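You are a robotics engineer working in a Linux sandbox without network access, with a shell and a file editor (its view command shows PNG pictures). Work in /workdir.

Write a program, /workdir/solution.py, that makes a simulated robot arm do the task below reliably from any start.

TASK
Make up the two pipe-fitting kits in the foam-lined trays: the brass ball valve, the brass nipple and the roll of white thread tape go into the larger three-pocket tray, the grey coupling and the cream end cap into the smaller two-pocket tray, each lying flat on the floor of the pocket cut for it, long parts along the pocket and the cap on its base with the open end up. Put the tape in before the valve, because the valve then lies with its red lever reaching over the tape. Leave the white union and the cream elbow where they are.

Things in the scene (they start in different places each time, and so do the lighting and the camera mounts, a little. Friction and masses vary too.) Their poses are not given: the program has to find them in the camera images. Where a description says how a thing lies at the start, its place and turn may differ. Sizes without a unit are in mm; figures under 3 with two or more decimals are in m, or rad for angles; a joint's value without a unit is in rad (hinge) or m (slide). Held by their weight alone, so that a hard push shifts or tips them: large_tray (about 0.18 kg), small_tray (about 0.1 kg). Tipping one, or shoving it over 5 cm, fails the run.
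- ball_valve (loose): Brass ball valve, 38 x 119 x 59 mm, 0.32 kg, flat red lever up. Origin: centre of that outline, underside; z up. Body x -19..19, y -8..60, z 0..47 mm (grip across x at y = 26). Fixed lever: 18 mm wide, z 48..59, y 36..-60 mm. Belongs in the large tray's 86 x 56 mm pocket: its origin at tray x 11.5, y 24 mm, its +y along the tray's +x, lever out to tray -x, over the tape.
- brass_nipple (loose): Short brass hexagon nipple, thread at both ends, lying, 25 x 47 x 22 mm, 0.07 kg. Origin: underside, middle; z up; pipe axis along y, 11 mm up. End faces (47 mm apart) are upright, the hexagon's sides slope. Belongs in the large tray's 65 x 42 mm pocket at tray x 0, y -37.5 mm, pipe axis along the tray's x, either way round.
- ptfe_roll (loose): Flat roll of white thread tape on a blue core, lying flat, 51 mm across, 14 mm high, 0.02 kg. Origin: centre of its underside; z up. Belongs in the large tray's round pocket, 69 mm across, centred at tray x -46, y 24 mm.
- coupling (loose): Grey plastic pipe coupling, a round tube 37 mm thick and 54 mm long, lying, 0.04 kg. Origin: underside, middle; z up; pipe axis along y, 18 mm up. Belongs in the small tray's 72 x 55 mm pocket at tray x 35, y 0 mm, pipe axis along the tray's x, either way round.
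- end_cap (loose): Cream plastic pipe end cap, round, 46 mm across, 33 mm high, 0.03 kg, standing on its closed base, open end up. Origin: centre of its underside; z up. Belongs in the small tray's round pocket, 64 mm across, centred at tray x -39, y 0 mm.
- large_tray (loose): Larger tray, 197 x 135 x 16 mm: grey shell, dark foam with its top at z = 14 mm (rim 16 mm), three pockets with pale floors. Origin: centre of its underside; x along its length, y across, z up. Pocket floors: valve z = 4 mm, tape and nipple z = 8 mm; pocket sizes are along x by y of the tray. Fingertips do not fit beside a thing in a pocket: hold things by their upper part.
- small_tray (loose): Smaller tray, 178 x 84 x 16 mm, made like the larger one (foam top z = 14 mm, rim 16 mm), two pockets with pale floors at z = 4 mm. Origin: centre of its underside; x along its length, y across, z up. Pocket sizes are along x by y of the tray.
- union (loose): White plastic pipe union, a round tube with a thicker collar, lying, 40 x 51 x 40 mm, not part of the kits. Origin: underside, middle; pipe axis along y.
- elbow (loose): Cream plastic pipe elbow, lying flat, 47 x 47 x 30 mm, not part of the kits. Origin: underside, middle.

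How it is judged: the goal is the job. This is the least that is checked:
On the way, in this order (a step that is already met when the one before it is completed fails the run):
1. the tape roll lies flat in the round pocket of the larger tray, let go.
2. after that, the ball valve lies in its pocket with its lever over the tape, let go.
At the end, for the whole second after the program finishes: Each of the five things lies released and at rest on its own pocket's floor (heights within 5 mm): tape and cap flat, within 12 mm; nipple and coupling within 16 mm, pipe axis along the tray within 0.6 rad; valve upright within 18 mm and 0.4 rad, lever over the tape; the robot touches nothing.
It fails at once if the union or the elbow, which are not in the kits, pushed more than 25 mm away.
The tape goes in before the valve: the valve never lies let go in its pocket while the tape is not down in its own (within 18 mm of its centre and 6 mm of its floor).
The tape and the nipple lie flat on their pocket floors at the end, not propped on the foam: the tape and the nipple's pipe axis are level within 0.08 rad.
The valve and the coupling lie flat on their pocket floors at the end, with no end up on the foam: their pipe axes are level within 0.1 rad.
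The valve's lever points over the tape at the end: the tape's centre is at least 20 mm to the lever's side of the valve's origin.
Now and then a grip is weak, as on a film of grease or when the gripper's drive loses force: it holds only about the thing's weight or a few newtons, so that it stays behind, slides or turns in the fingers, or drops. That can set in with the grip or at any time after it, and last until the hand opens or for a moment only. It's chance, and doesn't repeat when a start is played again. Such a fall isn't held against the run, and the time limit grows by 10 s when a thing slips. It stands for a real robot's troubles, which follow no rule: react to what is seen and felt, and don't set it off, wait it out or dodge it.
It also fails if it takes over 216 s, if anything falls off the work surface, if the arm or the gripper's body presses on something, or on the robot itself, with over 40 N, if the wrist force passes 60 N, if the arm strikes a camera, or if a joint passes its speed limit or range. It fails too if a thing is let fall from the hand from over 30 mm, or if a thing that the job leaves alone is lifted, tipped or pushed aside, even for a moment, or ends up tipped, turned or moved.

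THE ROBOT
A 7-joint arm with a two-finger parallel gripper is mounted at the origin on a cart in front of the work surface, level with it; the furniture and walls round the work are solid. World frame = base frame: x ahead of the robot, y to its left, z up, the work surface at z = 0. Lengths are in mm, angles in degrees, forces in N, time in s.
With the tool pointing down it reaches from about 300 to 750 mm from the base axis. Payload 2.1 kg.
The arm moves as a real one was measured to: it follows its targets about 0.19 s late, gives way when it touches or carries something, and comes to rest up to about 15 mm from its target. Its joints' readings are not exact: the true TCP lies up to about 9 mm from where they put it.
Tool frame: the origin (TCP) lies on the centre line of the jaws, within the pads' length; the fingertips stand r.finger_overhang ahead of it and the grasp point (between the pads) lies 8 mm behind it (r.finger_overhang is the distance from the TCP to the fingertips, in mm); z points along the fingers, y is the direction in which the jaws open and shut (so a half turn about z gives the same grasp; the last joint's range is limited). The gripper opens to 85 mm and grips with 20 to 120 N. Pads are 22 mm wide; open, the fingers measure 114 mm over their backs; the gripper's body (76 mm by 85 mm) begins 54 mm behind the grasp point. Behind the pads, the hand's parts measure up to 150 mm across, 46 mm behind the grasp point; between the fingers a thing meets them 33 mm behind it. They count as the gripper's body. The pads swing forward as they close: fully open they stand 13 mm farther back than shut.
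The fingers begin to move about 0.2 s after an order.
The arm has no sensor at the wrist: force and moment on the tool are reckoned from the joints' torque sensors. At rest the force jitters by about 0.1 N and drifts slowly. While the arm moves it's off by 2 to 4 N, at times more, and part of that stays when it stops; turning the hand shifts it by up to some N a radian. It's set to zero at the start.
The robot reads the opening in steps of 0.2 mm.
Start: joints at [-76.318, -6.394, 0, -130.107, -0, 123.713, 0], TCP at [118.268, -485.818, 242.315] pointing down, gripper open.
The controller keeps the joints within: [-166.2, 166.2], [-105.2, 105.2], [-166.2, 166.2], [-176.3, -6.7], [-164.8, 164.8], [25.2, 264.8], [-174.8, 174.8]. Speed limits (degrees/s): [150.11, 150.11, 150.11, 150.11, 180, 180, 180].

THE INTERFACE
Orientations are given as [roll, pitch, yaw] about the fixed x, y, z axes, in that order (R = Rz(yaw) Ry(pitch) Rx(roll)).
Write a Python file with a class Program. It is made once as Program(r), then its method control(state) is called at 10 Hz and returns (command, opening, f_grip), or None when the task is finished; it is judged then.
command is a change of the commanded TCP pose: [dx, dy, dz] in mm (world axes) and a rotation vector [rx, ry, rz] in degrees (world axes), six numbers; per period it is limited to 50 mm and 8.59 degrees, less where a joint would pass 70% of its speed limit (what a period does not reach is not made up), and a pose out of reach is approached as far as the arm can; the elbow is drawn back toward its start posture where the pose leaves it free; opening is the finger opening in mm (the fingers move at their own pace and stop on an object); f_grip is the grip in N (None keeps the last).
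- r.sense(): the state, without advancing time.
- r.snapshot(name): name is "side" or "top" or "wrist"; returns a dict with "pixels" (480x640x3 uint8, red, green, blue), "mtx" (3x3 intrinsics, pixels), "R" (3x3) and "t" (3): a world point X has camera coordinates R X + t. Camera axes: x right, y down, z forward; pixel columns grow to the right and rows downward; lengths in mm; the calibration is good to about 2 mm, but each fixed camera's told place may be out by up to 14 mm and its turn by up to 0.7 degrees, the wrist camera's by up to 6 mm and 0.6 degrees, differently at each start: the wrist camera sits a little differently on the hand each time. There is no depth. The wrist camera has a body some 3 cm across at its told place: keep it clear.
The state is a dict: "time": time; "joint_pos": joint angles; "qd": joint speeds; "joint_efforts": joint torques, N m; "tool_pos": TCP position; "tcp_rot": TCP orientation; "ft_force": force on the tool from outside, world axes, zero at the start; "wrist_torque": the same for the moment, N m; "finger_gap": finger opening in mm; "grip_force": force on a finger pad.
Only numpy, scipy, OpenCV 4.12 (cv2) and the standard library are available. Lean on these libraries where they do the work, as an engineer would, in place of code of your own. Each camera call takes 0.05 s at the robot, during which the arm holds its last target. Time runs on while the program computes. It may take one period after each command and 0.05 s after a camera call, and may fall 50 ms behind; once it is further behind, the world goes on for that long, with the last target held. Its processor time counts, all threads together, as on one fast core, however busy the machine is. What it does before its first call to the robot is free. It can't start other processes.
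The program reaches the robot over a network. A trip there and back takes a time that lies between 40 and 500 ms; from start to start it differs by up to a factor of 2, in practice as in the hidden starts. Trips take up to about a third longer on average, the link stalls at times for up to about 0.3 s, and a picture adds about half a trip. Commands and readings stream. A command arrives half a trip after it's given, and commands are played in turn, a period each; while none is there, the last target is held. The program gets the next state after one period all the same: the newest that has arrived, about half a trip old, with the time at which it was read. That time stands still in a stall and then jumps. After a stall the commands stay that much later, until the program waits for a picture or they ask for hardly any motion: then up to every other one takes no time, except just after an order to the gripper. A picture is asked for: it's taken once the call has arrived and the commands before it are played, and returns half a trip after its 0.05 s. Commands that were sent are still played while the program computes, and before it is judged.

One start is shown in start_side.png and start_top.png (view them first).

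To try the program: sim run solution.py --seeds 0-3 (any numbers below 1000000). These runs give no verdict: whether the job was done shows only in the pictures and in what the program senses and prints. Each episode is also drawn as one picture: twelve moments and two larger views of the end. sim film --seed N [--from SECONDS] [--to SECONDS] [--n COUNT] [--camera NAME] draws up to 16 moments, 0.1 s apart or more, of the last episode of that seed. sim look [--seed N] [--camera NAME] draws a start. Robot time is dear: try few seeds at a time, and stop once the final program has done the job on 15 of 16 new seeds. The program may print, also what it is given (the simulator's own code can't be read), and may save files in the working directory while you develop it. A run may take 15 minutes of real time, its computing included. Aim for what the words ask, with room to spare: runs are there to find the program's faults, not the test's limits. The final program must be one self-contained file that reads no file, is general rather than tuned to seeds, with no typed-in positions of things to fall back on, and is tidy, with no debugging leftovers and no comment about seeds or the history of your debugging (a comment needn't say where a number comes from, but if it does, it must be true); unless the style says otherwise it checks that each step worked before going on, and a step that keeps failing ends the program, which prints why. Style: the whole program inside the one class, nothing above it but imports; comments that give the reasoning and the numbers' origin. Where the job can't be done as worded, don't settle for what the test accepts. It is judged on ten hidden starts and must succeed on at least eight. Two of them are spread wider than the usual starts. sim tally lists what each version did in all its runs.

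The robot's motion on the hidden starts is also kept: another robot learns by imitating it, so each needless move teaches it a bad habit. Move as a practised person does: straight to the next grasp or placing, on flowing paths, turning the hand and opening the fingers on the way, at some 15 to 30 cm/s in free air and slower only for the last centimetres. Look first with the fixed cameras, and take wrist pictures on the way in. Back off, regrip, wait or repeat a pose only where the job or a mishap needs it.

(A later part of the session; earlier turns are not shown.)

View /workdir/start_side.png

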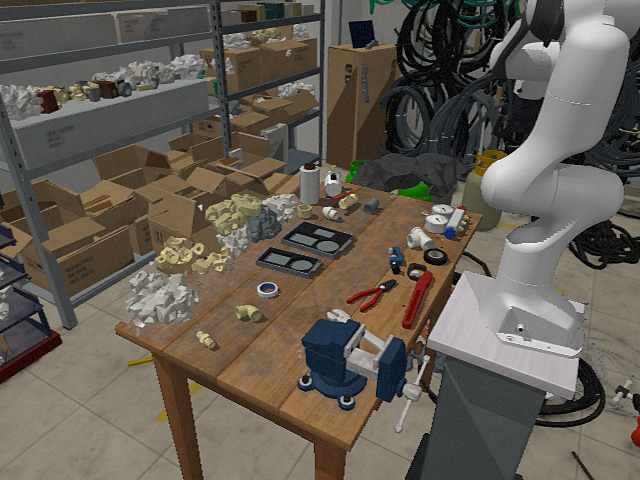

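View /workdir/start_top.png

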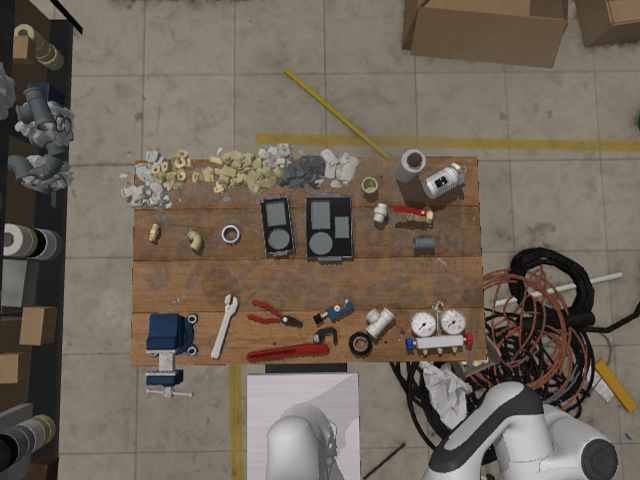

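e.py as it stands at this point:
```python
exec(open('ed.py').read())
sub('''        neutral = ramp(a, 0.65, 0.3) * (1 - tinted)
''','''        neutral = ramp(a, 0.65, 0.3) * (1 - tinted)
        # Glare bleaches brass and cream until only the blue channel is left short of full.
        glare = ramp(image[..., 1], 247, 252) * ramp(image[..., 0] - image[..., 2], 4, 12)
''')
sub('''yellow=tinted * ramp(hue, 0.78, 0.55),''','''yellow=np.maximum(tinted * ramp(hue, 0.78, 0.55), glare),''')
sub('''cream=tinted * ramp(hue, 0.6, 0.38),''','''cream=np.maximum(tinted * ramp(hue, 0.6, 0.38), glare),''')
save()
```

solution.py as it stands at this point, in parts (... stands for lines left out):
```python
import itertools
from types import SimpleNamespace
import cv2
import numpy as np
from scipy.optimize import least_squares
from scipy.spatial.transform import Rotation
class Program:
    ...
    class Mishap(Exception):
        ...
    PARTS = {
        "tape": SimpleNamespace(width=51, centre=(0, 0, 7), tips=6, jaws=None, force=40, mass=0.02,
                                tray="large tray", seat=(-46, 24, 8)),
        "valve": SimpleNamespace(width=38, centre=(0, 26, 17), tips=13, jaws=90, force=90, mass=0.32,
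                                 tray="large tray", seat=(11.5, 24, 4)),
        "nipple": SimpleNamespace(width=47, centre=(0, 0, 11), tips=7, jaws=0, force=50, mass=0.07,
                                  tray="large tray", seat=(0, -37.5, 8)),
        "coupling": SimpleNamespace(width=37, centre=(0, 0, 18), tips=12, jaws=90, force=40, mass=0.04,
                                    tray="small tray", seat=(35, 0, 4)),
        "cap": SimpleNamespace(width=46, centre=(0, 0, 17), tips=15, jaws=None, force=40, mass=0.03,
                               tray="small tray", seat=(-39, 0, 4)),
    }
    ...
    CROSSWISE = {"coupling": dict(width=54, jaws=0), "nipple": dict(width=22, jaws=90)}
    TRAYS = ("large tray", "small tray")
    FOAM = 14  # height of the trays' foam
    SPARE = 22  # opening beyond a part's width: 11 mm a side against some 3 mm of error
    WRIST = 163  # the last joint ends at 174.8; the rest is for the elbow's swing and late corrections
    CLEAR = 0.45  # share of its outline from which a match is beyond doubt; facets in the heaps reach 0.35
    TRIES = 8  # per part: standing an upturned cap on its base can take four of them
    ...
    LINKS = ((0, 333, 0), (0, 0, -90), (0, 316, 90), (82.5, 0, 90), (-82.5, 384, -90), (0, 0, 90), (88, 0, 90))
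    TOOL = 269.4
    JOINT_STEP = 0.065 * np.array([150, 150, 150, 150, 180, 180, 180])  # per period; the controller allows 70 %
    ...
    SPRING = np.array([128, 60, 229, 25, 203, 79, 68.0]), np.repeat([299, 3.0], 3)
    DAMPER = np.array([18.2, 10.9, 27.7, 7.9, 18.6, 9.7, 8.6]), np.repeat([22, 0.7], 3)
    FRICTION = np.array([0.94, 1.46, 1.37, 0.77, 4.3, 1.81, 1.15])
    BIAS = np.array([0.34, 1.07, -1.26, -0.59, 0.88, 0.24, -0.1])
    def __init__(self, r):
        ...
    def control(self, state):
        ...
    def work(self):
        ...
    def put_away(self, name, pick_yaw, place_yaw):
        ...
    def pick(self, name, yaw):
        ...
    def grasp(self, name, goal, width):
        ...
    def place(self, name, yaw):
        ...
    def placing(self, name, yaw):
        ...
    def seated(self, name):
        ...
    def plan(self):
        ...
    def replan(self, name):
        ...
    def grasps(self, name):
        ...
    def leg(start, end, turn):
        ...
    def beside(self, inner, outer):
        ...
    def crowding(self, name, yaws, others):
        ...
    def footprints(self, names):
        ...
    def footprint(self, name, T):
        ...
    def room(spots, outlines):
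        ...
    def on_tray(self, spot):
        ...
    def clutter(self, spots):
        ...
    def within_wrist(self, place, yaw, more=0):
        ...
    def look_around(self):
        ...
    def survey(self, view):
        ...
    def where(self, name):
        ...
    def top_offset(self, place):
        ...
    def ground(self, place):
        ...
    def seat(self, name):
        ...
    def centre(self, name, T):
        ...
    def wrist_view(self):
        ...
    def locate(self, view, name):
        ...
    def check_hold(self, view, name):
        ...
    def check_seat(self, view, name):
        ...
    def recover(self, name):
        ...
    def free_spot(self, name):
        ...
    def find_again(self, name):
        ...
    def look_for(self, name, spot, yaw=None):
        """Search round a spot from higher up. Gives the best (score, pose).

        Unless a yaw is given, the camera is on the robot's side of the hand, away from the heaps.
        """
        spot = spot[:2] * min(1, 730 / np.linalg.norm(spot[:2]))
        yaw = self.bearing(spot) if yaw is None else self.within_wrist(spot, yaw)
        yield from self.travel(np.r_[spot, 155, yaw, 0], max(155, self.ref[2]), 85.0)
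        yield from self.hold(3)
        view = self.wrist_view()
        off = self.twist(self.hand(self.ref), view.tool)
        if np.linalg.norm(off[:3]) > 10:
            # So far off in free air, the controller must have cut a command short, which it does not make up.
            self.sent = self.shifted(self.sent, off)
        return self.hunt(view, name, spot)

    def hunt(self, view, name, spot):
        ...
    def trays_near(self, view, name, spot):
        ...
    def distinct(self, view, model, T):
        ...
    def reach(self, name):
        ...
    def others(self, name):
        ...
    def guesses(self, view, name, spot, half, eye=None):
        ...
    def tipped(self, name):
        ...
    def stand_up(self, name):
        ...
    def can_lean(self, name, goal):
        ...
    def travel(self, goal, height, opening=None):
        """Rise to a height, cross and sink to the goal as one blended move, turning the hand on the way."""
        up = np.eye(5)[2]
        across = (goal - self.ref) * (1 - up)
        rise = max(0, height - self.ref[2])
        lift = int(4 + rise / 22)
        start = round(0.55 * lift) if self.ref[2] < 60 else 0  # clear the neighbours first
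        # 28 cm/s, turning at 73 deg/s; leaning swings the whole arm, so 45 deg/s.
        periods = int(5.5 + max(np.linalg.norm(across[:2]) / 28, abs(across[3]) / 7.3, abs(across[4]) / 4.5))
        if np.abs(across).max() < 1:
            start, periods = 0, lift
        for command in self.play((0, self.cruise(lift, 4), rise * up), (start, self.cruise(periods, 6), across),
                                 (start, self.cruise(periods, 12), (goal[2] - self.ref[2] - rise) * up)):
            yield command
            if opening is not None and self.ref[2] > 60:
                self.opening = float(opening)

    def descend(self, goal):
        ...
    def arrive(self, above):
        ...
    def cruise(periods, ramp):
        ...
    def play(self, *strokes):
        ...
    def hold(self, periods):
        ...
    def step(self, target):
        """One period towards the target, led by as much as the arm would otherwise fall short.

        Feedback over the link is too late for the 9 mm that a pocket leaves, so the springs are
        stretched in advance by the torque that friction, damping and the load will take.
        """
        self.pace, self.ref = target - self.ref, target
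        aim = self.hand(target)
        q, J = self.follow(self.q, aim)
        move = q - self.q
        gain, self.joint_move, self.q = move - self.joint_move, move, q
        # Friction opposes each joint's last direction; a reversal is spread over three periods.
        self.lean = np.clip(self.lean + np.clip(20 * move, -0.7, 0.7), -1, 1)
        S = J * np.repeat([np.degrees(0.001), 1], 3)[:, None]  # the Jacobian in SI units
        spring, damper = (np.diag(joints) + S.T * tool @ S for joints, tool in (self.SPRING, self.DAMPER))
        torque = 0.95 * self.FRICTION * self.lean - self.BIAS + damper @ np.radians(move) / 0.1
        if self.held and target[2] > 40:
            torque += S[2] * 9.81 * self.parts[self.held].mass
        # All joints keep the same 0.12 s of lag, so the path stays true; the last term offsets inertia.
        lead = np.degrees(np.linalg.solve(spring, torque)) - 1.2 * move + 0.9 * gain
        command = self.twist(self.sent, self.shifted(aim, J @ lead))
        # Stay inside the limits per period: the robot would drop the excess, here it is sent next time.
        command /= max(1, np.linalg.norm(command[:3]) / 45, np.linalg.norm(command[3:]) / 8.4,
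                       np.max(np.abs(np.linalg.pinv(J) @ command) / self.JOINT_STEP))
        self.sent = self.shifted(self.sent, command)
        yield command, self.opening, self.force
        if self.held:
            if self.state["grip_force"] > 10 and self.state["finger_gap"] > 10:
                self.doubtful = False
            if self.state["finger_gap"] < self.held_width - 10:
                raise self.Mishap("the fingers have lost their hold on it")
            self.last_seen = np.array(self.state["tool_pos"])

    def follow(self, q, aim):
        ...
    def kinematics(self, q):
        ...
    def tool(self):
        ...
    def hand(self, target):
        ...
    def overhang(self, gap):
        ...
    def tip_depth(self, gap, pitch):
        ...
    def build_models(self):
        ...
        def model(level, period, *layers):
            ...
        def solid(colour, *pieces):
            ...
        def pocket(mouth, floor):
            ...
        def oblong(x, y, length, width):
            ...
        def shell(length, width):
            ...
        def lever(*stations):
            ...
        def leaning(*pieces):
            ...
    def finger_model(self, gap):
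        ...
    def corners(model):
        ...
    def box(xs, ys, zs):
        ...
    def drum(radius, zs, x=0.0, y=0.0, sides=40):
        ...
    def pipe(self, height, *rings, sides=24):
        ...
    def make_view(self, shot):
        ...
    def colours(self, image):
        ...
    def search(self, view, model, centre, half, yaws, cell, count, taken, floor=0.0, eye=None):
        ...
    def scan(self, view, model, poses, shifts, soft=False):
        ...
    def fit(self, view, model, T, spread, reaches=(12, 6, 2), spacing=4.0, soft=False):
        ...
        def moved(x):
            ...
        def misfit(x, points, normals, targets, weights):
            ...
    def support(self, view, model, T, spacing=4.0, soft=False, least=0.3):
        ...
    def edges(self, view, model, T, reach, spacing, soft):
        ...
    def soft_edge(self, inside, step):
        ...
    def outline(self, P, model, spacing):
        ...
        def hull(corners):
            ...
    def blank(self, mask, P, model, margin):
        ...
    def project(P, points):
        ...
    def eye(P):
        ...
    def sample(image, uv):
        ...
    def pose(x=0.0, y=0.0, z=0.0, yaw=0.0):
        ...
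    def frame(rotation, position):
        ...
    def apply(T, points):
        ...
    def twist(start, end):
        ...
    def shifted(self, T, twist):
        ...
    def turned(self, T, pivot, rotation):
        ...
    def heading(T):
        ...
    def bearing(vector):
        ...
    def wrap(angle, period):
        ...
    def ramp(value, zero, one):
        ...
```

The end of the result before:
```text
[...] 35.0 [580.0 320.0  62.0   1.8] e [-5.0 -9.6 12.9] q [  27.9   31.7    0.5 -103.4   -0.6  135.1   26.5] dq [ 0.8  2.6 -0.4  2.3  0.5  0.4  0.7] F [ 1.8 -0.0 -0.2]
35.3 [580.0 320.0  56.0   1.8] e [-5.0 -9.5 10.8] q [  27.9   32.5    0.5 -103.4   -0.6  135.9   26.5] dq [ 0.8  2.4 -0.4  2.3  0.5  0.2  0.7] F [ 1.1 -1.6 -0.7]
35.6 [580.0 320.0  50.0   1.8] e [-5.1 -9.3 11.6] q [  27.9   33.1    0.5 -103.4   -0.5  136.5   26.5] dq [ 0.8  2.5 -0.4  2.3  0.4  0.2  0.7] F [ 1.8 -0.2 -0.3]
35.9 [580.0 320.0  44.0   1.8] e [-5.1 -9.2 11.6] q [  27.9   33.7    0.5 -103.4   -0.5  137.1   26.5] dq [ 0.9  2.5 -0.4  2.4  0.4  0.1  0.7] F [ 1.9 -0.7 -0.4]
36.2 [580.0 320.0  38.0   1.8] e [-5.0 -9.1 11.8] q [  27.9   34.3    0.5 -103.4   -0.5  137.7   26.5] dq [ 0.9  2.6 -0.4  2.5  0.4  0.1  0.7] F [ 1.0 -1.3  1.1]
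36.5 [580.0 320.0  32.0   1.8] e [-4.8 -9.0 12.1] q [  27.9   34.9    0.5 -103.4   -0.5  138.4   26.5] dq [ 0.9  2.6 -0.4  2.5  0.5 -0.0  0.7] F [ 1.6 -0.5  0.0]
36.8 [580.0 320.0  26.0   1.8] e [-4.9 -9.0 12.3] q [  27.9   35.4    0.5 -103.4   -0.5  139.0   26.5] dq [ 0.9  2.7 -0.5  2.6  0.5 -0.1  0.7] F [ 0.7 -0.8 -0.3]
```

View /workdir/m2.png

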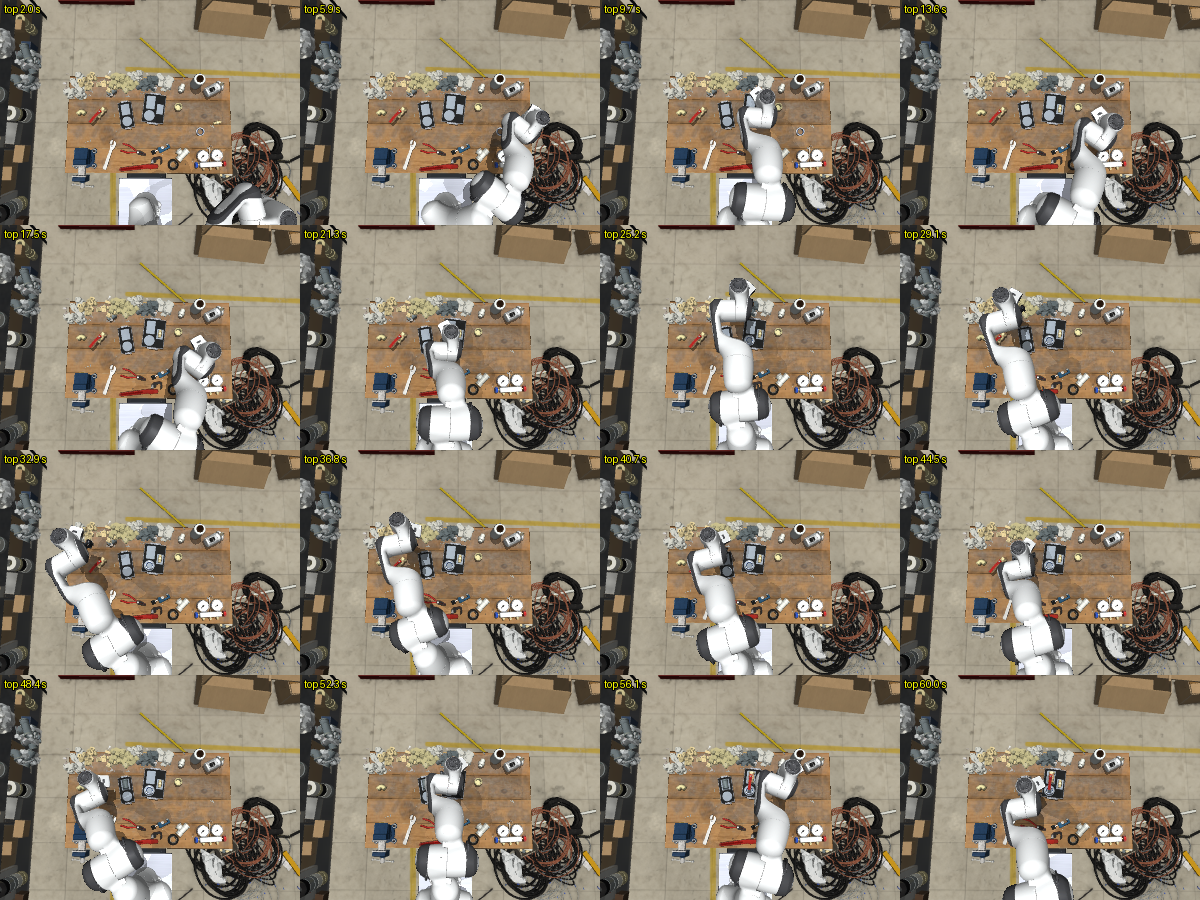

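```bash
cd /workdir && python3 - <<'E'
import pickle,numpy as np,sys,glob,os
from solution import Program
p=Program(type('R',(),dict(finger_overhang=11)))
np.set_printoptions(precision=1,suppress=True,linewidth=220,floatmode='fixed')
d=pickle.load(open('d/run2250983.pkl','rb'))
L=d['log']
for a,b in zip(L[:48],L[1:49]):
    c=p.twist(a[1],b[1]);st=b[0]
    print('%.1f'%st['time'],b[2][:4],'r %.0f'%np.hypot(*b[2][:2]),'cmd',c,'move',b[3]-a[3],'q',b[3][[1,3,5]],'qd/10',np.array(st['qd'])/10)
print()
for f in sorted(glob.glob('d/run*.pkl'),key=os.path.getmtime)[-18:]:
    L=pickle.load(open(f,'rb'))['log']
    if len(L[0])==7: print(f,np.abs(np.diff([l[3] for l in L],axis=0)).max(0),min(np.hypot(*l[2][:2]) for l in L).round())
E
```

```text
1.4 [ 121.4 -478.1  240.7  -76.6] r 493 cmd [ 5.1 12.2 -0.0 -0.1 -0.7 -1.2] move [ 0.2 -0.9  0.3 -1.0  0.0  0.2  0.7] q [  -7.4 -131.5  124.1] qd/10 [ 0.0  0.0 -0.0 -0.0  0.0 -0.0  0.0]
1.6 [ 126.6 -465.7  239.8  -77.2] r 483 cmd [ 4.7 15.8 -0.6 -0.3 -0.2 -0.8] move [ 0.4 -1.7  0.5 -2.0  0.1  0.3  1.4] q [  -9.2 -133.6  124.4] qd/10 [-0.0  0.0 -0.0  0.0 -0.0  0.0 -0.0]
1.6 [ 134.5 -447.3  238.3  -78.0] r 467 cmd [ 6.6 20.0 -1.0 -0.3 -0.1 -0.9] move [ 0.6 -2.6  0.9 -2.9  0.3  0.4  2.1] q [ -11.7 -136.5  124.8] qd/10 [-0.0  0.0  0.0  0.0 -0.0  0.0  0.0]
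1.8 [ 144.4 -424.2  236.2  -78.9] r 448 cmd [ 8.6 22.8 -1.5 -0.3 -0.1 -1.0] move [ 0.9 -3.2  1.2 -3.5  0.5  0.4  2.7] q [ -14.9 -140.1  125.2] qd/10 [ 0.0 -0.0 -0.0  0.0  0.0 -0.0  0.0]
1.9 [ 155.4 -398.4  233.6  -80.0] r 428 cmd [ 9.9 23.7 -2.4 -0.2 -0.1 -1.0] move [ 1.1 -3.5  1.4 -3.7  0.7  0.3  3.0] q [ -18.3 -143.8  125.5] qd/10 [ 0.0 -0.2  0.1 -0.3 -0.0  0.1  0.3]
1.9 [ 166.5 -372.3  230.3  -81.2] r 408 cmd [10.3 23.2 -3.3 -0.1 -0.0 -0.9] move [ 1.3 -3.4  1.5 -3.6  1.0  0.2  3.1] q [ -21.8 -147.4  125.7] qd/10 [ 0.2 -0.9  0.3 -1.0  0.0  0.3  1.0]
2.0 [ 177.7 -346.3  226.6  -82.3] r 389 cmd [10.8 24.7 -4.2 -0.1 -0.0 -1.0] move [ 1.5 -3.3  1.6 -3.4  1.2  0.1  3.2] q [ -25.1 -150.8  125.8] qd/10 [ 0.3 -1.6  0.5 -1.9  0.1  0.4  1.4]
2.1 [ 188.8 -320.2  222.3  -83.4] r 372 cmd [10.9 24.9 -4.7 -0.1 -0.0 -1.0] move [ 1.8 -3.2  1.7 -3.2  1.4  0.0  3.3] q [ -28.3 -153.9  125.8] qd/10 [ 0.5 -2.4  0.8 -2.7  0.2  0.4  1.9]
2.2 [ 200.0 -294.1  217.7  -84.5] r 356 cmd [10.3 26.4 -4.2  0.4  0.2 -1.0] move [ 2.1 -3.1  1.8 -2.9  1.6 -0.1  3.5] q [ -31.4 -156.9  125.7] qd/10 [ 0.8 -3.1  1.1 -3.3  0.4  0.3  2.4]
2.4 [ 211.1 -268.1  212.9  -85.6] r 341 cmd [10.3 26.3 -4.5  0.4  0.2 -1.1] move [ 2.4 -2.9  1.9 -2.6  1.8 -0.1  3.7] q [ -34.2 -159.5  125.6] qd/10 [ 1.0 -3.4  1.3 -3.5  0.6  0.2  2.8]
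2.4 [ 222.2 -242.0  207.9  -86.7] r 329 cmd [10.4 26.1 -4.8  0.4  0.2 -1.1] move [ 2.7 -2.6  2.0 -2.3  2.0 -0.2  3.9] q [ -36.8 -161.8  125.4] qd/10 [ 1.2 -3.5  1.5 -3.5  0.8  0.2  3.0]
2.5 [ 233.4 -215.9  203.0  -87.9] r 318 cmd [11.1 24.8 -5.5  0.0 -0.0 -1.1] move [ 3.0 -2.3  2.1 -2.0  2.1 -0.2  4.2] q [ -39.1 -163.8  125.2] qd/10 [ 1.5 -3.4  1.6 -3.4  1.0  0.1  3.1]
2.6 [ 244.5 -189.9  198.0  -89.0] r 310 cmd [11.2 24.8 -5.6  0.1 -0.0 -1.1] move [ 3.3 -1.9  2.1 -1.6  2.2 -0.1  4.4] q [ -41.0 -165.4  125.1] qd/10 [ 1.7 -3.3  1.7 -3.2  1.1  0.0  3.2]
2.8 [ 255.6 -163.8  193.0  -90.1] r 304 cmd [11.4 24.9 -5.6  0.1 -0.0 -1.1] move [ 3.4 -1.4  2.2 -1.2  2.2 -0.0  4.7] q [ -42.3 -166.7  125.1] qd/10 [ 1.9 -3.0  1.7 -2.9  1.4  0.0  3.3]
2.9 [ 266.8 -137.7  188.0  -91.2] r 300 cmd [12.4 23.5 -6.3 -0.2 -0.3 -1.1] move [ 3.6 -0.8  2.3 -0.8  2.2  0.2  4.9] q [ -43.1 -167.5  125.2] qd/10 [ 2.2 -2.8  1.8 -2.7  1.6 -0.0  3.6]
3.0 [ 277.9 -111.7  183.1  -92.3] r 300 cmd [12.7 23.7 -6.1 -0.1 -0.4 -1.2] move [ 3.6 -0.1  2.4 -0.4  2.1  0.5  5.1] q [ -43.2 -167.9  125.7] qd/10 [ 2.5 -2.6  2.0 -2.4  1.9 -0.1  3.8]
3.0 [289.1 -85.6 178.1 -93.4] r 301 cmd [14.1 25.2 -7.0  0.4 -0.1 -1.1] move [3.4 0.6 2.4 0.0 1.9 0.7 5.2] q [ -42.6 -167.9  126.4] qd/10 [ 2.7 -2.3  2.1 -2.1  2.1 -0.2  4.0]
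3.1 [300.2 -59.5 173.1 -94.6] r 306 cmd [14.0 27.6 -5.6  0.7  0.3 -1.1] move [3.2 1.2 2.5 0.4 1.7 1.0 5.3] q [ -41.4 -167.5  127.5] qd/10 [ 2.8 -2.0  2.4 -1.7  2.3 -0.2  4.1]
3.2 [311.3 -33.5 168.1 -95.7] r 313 cmd [13.7 28.2 -5.6  0.7  0.3 -1.1] move [2.9 1.9 2.5 0.8 1.4 1.3 5.3] q [ -39.5 -166.6  128.8] qd/10 [ 2.9 -1.6  2.7 -1.4  2.6 -0.1  4.2]
3.4 [322.5  -7.4 163.1 -96.8] r 323 cmd [12.1 27.3 -4.8  0.4  0.1 -1.2] move [2.4 2.4 2.5 1.2 1.0 1.5 5.3] q [ -37.1 -165.4  130.4] qd/10 [ 2.8 -1.2  2.9 -1.0  2.7  0.0  4.3]
3.5 [333.6  18.7 158.2 -97.9] r 334 cmd [11.2 27.0 -5.4  0.3  0.1 -1.3] move [2.0 2.9 2.5 1.6 0.4 1.7 5.4] q [ -34.3 -163.8  132.1] qd/10 [ 2.7 -0.7  3.1 -0.5  2.8 -0.0  4.4]
3.5 [344.7  44.8 153.2 -99.0] r 348 cmd [11.1 25.8 -5.1 -0.2  0.3 -0.8] move [ 1.4  3.3  2.6  1.9 -0.2  1.8  5.5] q [ -31.0 -161.8  133.9] qd/10 [ 2.5 -0.0  3.2 -0.0  2.8  0.0  4.4]
3.6 [ 355.9   70.8  148.2 -100.1] r 363 cmd [11.1 25.9 -5.2 -0.2  0.2 -0.8] move [ 0.9  3.6  2.6  2.2 -0.9  1.9  5.7] q [ -27.4 -159.6  135.7] qd/10 [2.3 0.3 3.4 0.1 2.7 0.4 4.4]
3.7 [ 367.0   96.9  143.2 -101.2] r 380 cmd [11.1 26.1 -5.3 -0.0  0.2 -0.9] move [ 0.3  3.9  2.7  2.5 -1.7  1.8  6.0] q [ -23.4 -157.1  137.6] qd/10 [2.0 1.0 3.5 0.7 2.4 0.6 4.6]
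3.9 [ 378.2  123.0  138.2 -102.4] r 398 cmd [11.5 26.0 -5.5  0.4  0.2 -1.7] move [-0.2  4.3  2.9  2.7 -2.8  1.8  6.4] q [ -19.2 -154.4  139.3] qd/10 [1.6 1.7 3.3 1.3 1.8 0.9 4.8]
4.0 [ 389.3  149.0  133.3 -103.5] r 417 cmd [11.4 26.0 -5.6  0.5  0.3 -1.8] move [-0.8  4.7  3.1  3.0 -4.1  1.6  7.1] q [ -14.5 -151.4  141.0] qd/10 [1.4 2.3 3.2 1.6 1.2 1.2 5.0]
4.0 [ 400.4  175.1  128.4 -104.6] r 437 cmd [11.3 26.3 -5.5  0.6  0.5 -1.9] move [-1.2  5.3  3.1  3.2 -5.9  1.3  8.1] q [  -9.2 -148.2  142.3] qd/10 [1.0 2.7 3.1 1.9 0.1 1.5 5.2]
4.1 [ 411.6  201.2  123.9 -105.7] r 458 cmd [10.5 28.1 -5.3  0.7  0.7 -1.9] move [-1.0  6.3  2.6  3.5 -8.3  0.8  9.6] q [  -2.9 -144.7  143.1] qd/10 [ 0.7  3.1  3.1  2.1 -0.0  1.7  5.3]
4.2 [ 422.7  227.2  119.6 -106.8] r 480 cmd [ 9.2 30.4 -3.1  0.1  1.2 -1.3] move [  1.1   7.1   0.4   4.0 -10.0  -0.3  10.6] q [   4.2 -140.7  142.7] qd/10 [ 0.2  3.5  3.2  2.3 -1.1  1.9  5.7]
4.3 [ 433.8  253.3  115.9 -107.9] r 502 cmd [11.8 30.0  1.7 -0.8 -0.1 -0.1] move [ 4.6  6.3 -2.7  4.5 -8.1 -1.4  8.9] q [  10.5 -136.1  141.3] qd/10 [-0.0  4.0  3.0  2.4 -2.4  2.0  6.6]
4.5 [ 445.0  279.4  112.6 -109.1] r 525 cmd [13.8 26.8  2.8 -0.6 -0.9 -0.2] move [ 6.1  4.9 -4.0  4.8 -4.8 -1.7  6.2] q [  15.5 -131.4  139.6] qd/10 [-0.6  4.6  3.2  2.6 -3.9  2.0  7.5]
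4.5 [ 456.0  305.1  109.9 -110.2] r 549 cmd [13.6 23.0 -3.6 -0.5 -0.6 -0.9] move [ 5.9  4.1 -3.7  4.9 -2.8 -1.8  4.5] q [  19.5 -126.5  137.8] qd/10 [-1.8  5.4  3.8  2.8 -6.2  1.7  8.9]
4.6 [ 465.9  328.3  107.9 -111.2] r 570 cmd [ 9.5 18.7 -4.1 -0.6 -0.5 -0.7] move [ 5.2  3.3 -3.2  4.6 -1.5 -1.7  3.1] q [  22.8 -121.9  136.2] qd/10 [-2.8  6.6  4.4  3.0 -9.5  1.1 10.9]
4.8 [ 473.7  346.7  106.4 -111.9] r 587 cmd [ 5.7 14.0 -3.2 -0.6 -0.4 -0.4] move [ 4.2  2.4 -2.6  3.8 -0.5 -1.3  1.9] q [  25.1 -118.1  134.8] qd/10 [ -0.1   7.8   1.2   3.5 -11.4  -0.0  11.5]
4.8 [ 479.0  359.1  105.5 -112.5] r 599 cmd [ 1.4  9.2 -1.8 -0.1  0.0 -0.8] move [ 3.1  1.4 -2.1  2.6  0.1 -0.8  0.9] q [  26.6 -115.5  134.0] qd/10 [ 3.8  7.8 -2.3  4.6 -8.6 -0.2  8.8]
5.0 [ 481.7  365.2  105.1 -112.7] r 604 cmd [-1.4  4.2 -0.7 -0.0  0.1 -0.5] move [ 2.1  0.5 -1.6  1.3  0.6 -0.3  0.1] q [  27.0 -114.2  133.7] qd/10 [ 6.3  6.3 -4.3  5.3 -5.6 -1.4  6.3]
5.1 [ 482.2  366.5  105.0 -112.8] r 606 cmd [-2.2  1.4  2.0  0.3 -0.5  0.4] move [ 1.3 -0.2 -1.3  0.2  0.9  0.1 -0.5] q [  26.8 -114.0  133.8] qd/10 [ 6.9  4.7 -4.9  4.9 -3.8 -1.5  4.8]
5.2 [ 482.7  367.1  105.0 -112.8] r 606 cmd [ 2.2  4.7  1.6  0.3 -0.6  0.5] move [ 1.2 -0.3 -1.3  0.1  0.8  0.1 -0.5] q [  26.5 -113.9  134.0] qd/10 [ 6.5  3.7 -4.5  4.3 -2.5 -1.4  3.7]
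5.8 [ 485.3  369.8  105.0 -113.1] r 610 cmd [ 5.8  6.0 -2.6 -0.2  0.8 -0.1] move [ 1.5  0.2 -1.4  0.8  0.7 -0.2 -0.2] q [  26.7 -113.1  133.8] qd/10 [-0.0  0.0 -0.1  0.1  0.0  0.0  0.0]
6.0 [ 489.4  374.1  103.3 -113.4] r 616 cmd [ 5.0  4.8 -5.5 -0.2  0.7 -1.2] move [ 1.7  0.7 -1.5  1.3  0.4 -0.2  0.1] q [  27.5 -111.8  133.6] qd/10 [ 0.0 -0.0 -0.1 -0.0 -0.0 -0.0 -0.0]
6.1 [ 493.5  378.5   97.3 -113.8] r 622 cmd [ 4.0  4.9 -8.6  0.5 -0.3 -0.9] move [ 1.8  1.2 -1.7  1.3  0.1  0.2  0.3] q [  28.7 -110.5  133.8] qd/10 [-0.0  0.0  0.0  0.0  0.0 -0.0 -0.0]
6.2 [ 496.0  381.2   87.6 -114.0] r 626 cmd [ 1.4  2.4 -9.1  0.4 -0.4 -0.6] move [ 1.7  1.2 -1.7  0.8 -0.0  0.8  0.2] q [  29.9 -109.7  134.5] qd/10 [ 0.1 -0.0 -0.1  0.0  0.0 -0.0  0.0]
6.2 [ 496.6  381.8   75.5 -114.0] r 626 cmd [  0.3   0.1 -11.3  -0.0  -0.8   0.7] move [ 1.4  1.1 -1.6  0.1 -0.0  1.3  0.1] q [  31.0 -109.6  135.8] qd/10 [ 0.8  0.0 -0.7  0.4  0.2  0.0  0.0]
6.3 [ 496.6  381.8   62.3 -114.0] r 626 cmd [  0.5   0.1 -12.6  -0.4  -0.4   0.6] move [ 1.4  1.1 -1.6 -0.0 -0.1  1.4  0.0] q [  32.1 -109.6  137.3] qd/10 [ 1.7 -0.0 -1.6  0.8  0.6  0.0 -0.0]
6.5 [ 496.6  381.8   49.5 -114.0] r 626 cmd [  2.3   1.2 -11.8  -0.1  -0.2   0.3] move [ 1.3  1.2 -1.6  0.0 -0.0  1.4  0.0] q [  33.3 -109.6  138.7] qd/10 [ 2.2  0.3 -2.0  1.3  0.8 -0.3 -0.0]
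6.5 [ 496.6  381.8   38.1 -114.0] r 626 cmd [ -0.5   0.2 -10.4   0.3   0.4   0.0] move [ 1.2  1.0 -1.4  0.1  0.1  1.2 -0.1] q [  34.3 -109.5  139.9] qd/10 [ 2.1  0.7 -2.0  1.2  0.6 -0.0  0.0]
6.7 [ 496.6  381.8   29.2 -114.0] r 626 cmd [-0.8 -0.1 -8.3  0.3  0.4  0.0] move [ 1.1  0.8 -1.3  0.1  0.3  1.0 -0.2] q [  35.1 -109.4  140.9] qd/10 [ 1.8  0.8 -1.8  0.7  0.3  0.1  0.2]
6.8 [ 496.6  381.8   23.3 -114.0] r 626 cmd [-0.8 -0.4 -5.7  0.1  0.2  0.2] move [ 1.0  0.5 -1.1  0.1  0.4  0.7 -0.3] q [  35.6 -109.3  141.5] qd/10 [ 1.7  0.8 -1.9  0.0 -0.0  1.4 -0.0]

d/run2199790.pkl [2.7 3.9 1.7 6.2 1.0 3.3 9.1] 464.0
d/run2200900.pkl [2.3 3.3 1.6 3.6 1.2 2.0 3.1] 500.0
d/run2209899.pkl [3.0 3.9 1.9 6.2 1.1 3.2 8.9] 463.0
d/run2210106.pkl [2.8 4.3 1.6 7.3 1.3 3.3 9.1] 457.0
d/run2210285.pkl [3.0 3.0 1.5 4.7 1.3 3.4 9.9] 493.0
d/run2210804.pkl [3.0 4.5 1.6 5.9 1.9 3.0 8.7] 437.0
d/run2213084.pkl [11.5  6.6 15.3  9.8 38.5 10.9 36.7] 330.0
d/run2213245.pkl [ 3.5  3.3  1.6  4.2  1.2  3.3 10.9] 431.0
d/run2218400.pkl [ 3.9  5.9  1.7  6.9  8.6  6.7 10.5] 330.0
d/run2222309.pkl [ 3.3  3.3  1.7  4.2  1.1  2.9 10.5] 448.0
d/run2224082.pkl [2.9 3.7 1.7 5.9 1.8 3.0 8.2] 437.0
d/run2230162.pkl [2.9 5.4 2.7 7.4 3.0 3.0 9.7] 330.0
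d/run2236430.pkl [2.5 4.5 1.6 6.6 1.0 3.2 7.8] 381.0
d/run2236458.pkl [2.9 4.3 1.6 6.9 1.6 3.5 9.6] 465.0
d/run2243639.pkl [3.1 5.8 1.8 5.8 1.5 2.7 8.9] 330.0
d/run2247240.pkl [3.1 2.8 1.8 4.0 1.5 2.7 8.9] 461.0
d/run2247288.pkl [2.8 3.9 1.8 6.5 1.2 3.7 6.0] 416.0
d/run2250983.pkl [ 6.1  7.1  4.0  6.0 10.0  2.7 10.6] 300.0
```

```bash
cd /workdir && cp solution.py sol_v4.py && cat > e.py <<'E'
exec(open('ed.py').read())
rep('''        for command in self.play((0, self.cruise(lift, 4), rise * up)''','''            yield command
            if opening''','''        speeds = self.cruise(periods, 6)
        strokes = [(0, self.cruise(lift, 4), rise * up), (start, speeds, across),
                   (start, self.cruise(periods, 12), (goal[2] - self.ref[2] - rise) * up)]
        # A straight way close past the base would swing the elbow and whip the wrist, so it bows outward.
        way = np.linspace(self.ref[:2], goal[:2], 20)
        radii = np.linalg.norm(way, axis=1)
        lack = min(440, radii[0], radii[-1]) - radii.min()
        if lack > 20:
            share = np.cumsum(speeds) / speeds.sum()
            outward = np.diff(share * (1 - share), prepend=0)
            bow = np.r_[lack * way[radii.argmin()] / radii.min(), 0, 0, 0]
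            strokes += [(start, np.maximum(outward, 0), bow), (start, np.maximum(-outward, 0), -bow)]
        for command in self.play(*strokes):
''')
sub('''np.linalg.norm(off[:3]) > 10:''','''np.linalg.norm(off[:3]) > 7:''')
save()
E
python3 e.py; cat > t_j.py <<'E'
import numpy as np,sys,importlib
np.set_printoptions(precision=1,suppress=True,linewidth=200)
for mod in ('sol_v4','solution'):
    P=importlib.import_module(mod).Program;rng=np.random.default_rng(0);worst=[];vmax=0
    for k in range(120):
        p=P(type('R',(),dict(finger_overhang=11)));p.q=np.array([-76.318,-6.394,0,-130.107,0,123.713,0]);p.sent=p.kinematics(p.q)[0];p.ref=np.r_[p.sent[:3,3],p.heading(p.sent),0]
        for leg in range(4):
            while True:
                x=rng.uniform([340,-490],[740,470]) if leg%2==0 else rng.uniform([400,-260],[660,260])
                if np.hypot(*x)<735 and np.hypot(*x)>400 and (leg%2 or abs(x[1])>100): break
            yaw=p.within_wrist(x,p.ref[3]+rng.uniform(-120,120));m=np.zeros(7);r0=p.ref.copy()
            for c in p.travel(np.r_[x,105,yaw,0],105): m=np.maximum(m,np.abs(p.joint_move));vmax=max(vmax,np.linalg.norm(p.pace[:3]))
            assert np.abs(p.ref-np.r_[x,105,yaw,0]).max()<1e-6
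            worst.append((np.max(m/[15,15,15,15,18,18,18]),m,r0[:4],p.ref[:4]))
            for c in p.descend(np.r_[x,20,yaw,0]): pass
            for c in p.hold(10): pass
    worst.sort(key=lambda w:-w[0]);print(mod,'vmax',vmax,'over .6:',sum(w[0]>.6 for w in worst),'of',len(worst))
    for w in worst[:7]: print('%.2f'%w[0],*w[1:])
E
python3 t_j.py
```

```text
sol_v4 vmax 35.86682361802072 over .6: 13 of 480
1.43 [21.4 15.1 19.8  5.6 24.9  2.7 21. ] [ 118.3 -485.8  242.3  -76.3] [ 374.3  440.3  105.  -113.4]
0.95 [ 8.3 10.7  6.5  4.9 17.1  2.3 15.8] [ 118.3 -485.8  242.3  -76.3] [ 415.5  369.1  105.  -121.4]
0.92 [ 9.6 11.1  7.5  5.2 16.5  2.2 14.9] [ 118.3 -485.8  242.3  -76.3] [ 436.   445.7  105.  -117.4]
0.83 [ 8.   9.9  6.2  5.  14.9  2.3 13.7] [ 118.3 -485.8  242.3  -76.3] [ 419.8  414.4  105.  -108.7]
0.73 [ 8.   9.   5.8  5.5 13.1  2.  12.8] [ 118.3 -485.8  242.3  -76.3] [ 469.2  461.1  105.  -118.5]
0.64 [ 5.8  7.1  4.   4.2 10.3  1.9 11.5] [ 118.3 -485.8  242.3  -76.3] [ 454.6  282.2  105.  -131.2]
0.62 [ 6.4  7.4  4.2  5.1 10.4  1.8 11.2] [ 118.3 -485.8  242.3  -76.3] [ 502.6  383.6  105.  -125.7]
solution vmax 35.86682361802072 over .6: 2 of 480
0.61 [ 1.7  1.6  1.9  1.9  0.8  2.2 11. ] [ 118.3 -485.8  242.3  -76.3] [ 356.3 -309.4  105.  -174.6]
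0.60 [ 3.1  2.7  2.2  2.3  1.6  1.8 10.8] [ 118.3 -485.8  242.3  -76.3] [ 503.1 -238.2  105.  -178.6]
0.60 [ 1.8  1.2  2.5  2.3  0.9  2.  10.7] [ 118.3 -485.8  242.3  -76.3] [ 405.9 -125.2  105.  -180.1]
0.60 [ 2.2  2.5  1.7  3.2  1.1  2.4 10.7] [ 419.8  414.4   20.  -108.7] [427.4  67.1 105.   -6.2]
0.59 [ 3.   2.8  2.4  2.2  2.2  1.7 10.6] [ 118.3 -485.8  242.3  -76.3] [ 506.7 -152.1  105.  -179.7]
0.58 [ 2.   2.3  2.1  1.6  0.9  2.7 10.5] [ 118.3 -485.8  242.3  -76.3] [ 347.  -365.4  105.  -134.1]
0.58 [ 2.3  4.   2.3  3.1  1.1  4.  10.5] [ 389.8  101.6   20.  -148.4] [ 500.1 -169.6  105.   -85.5]
```

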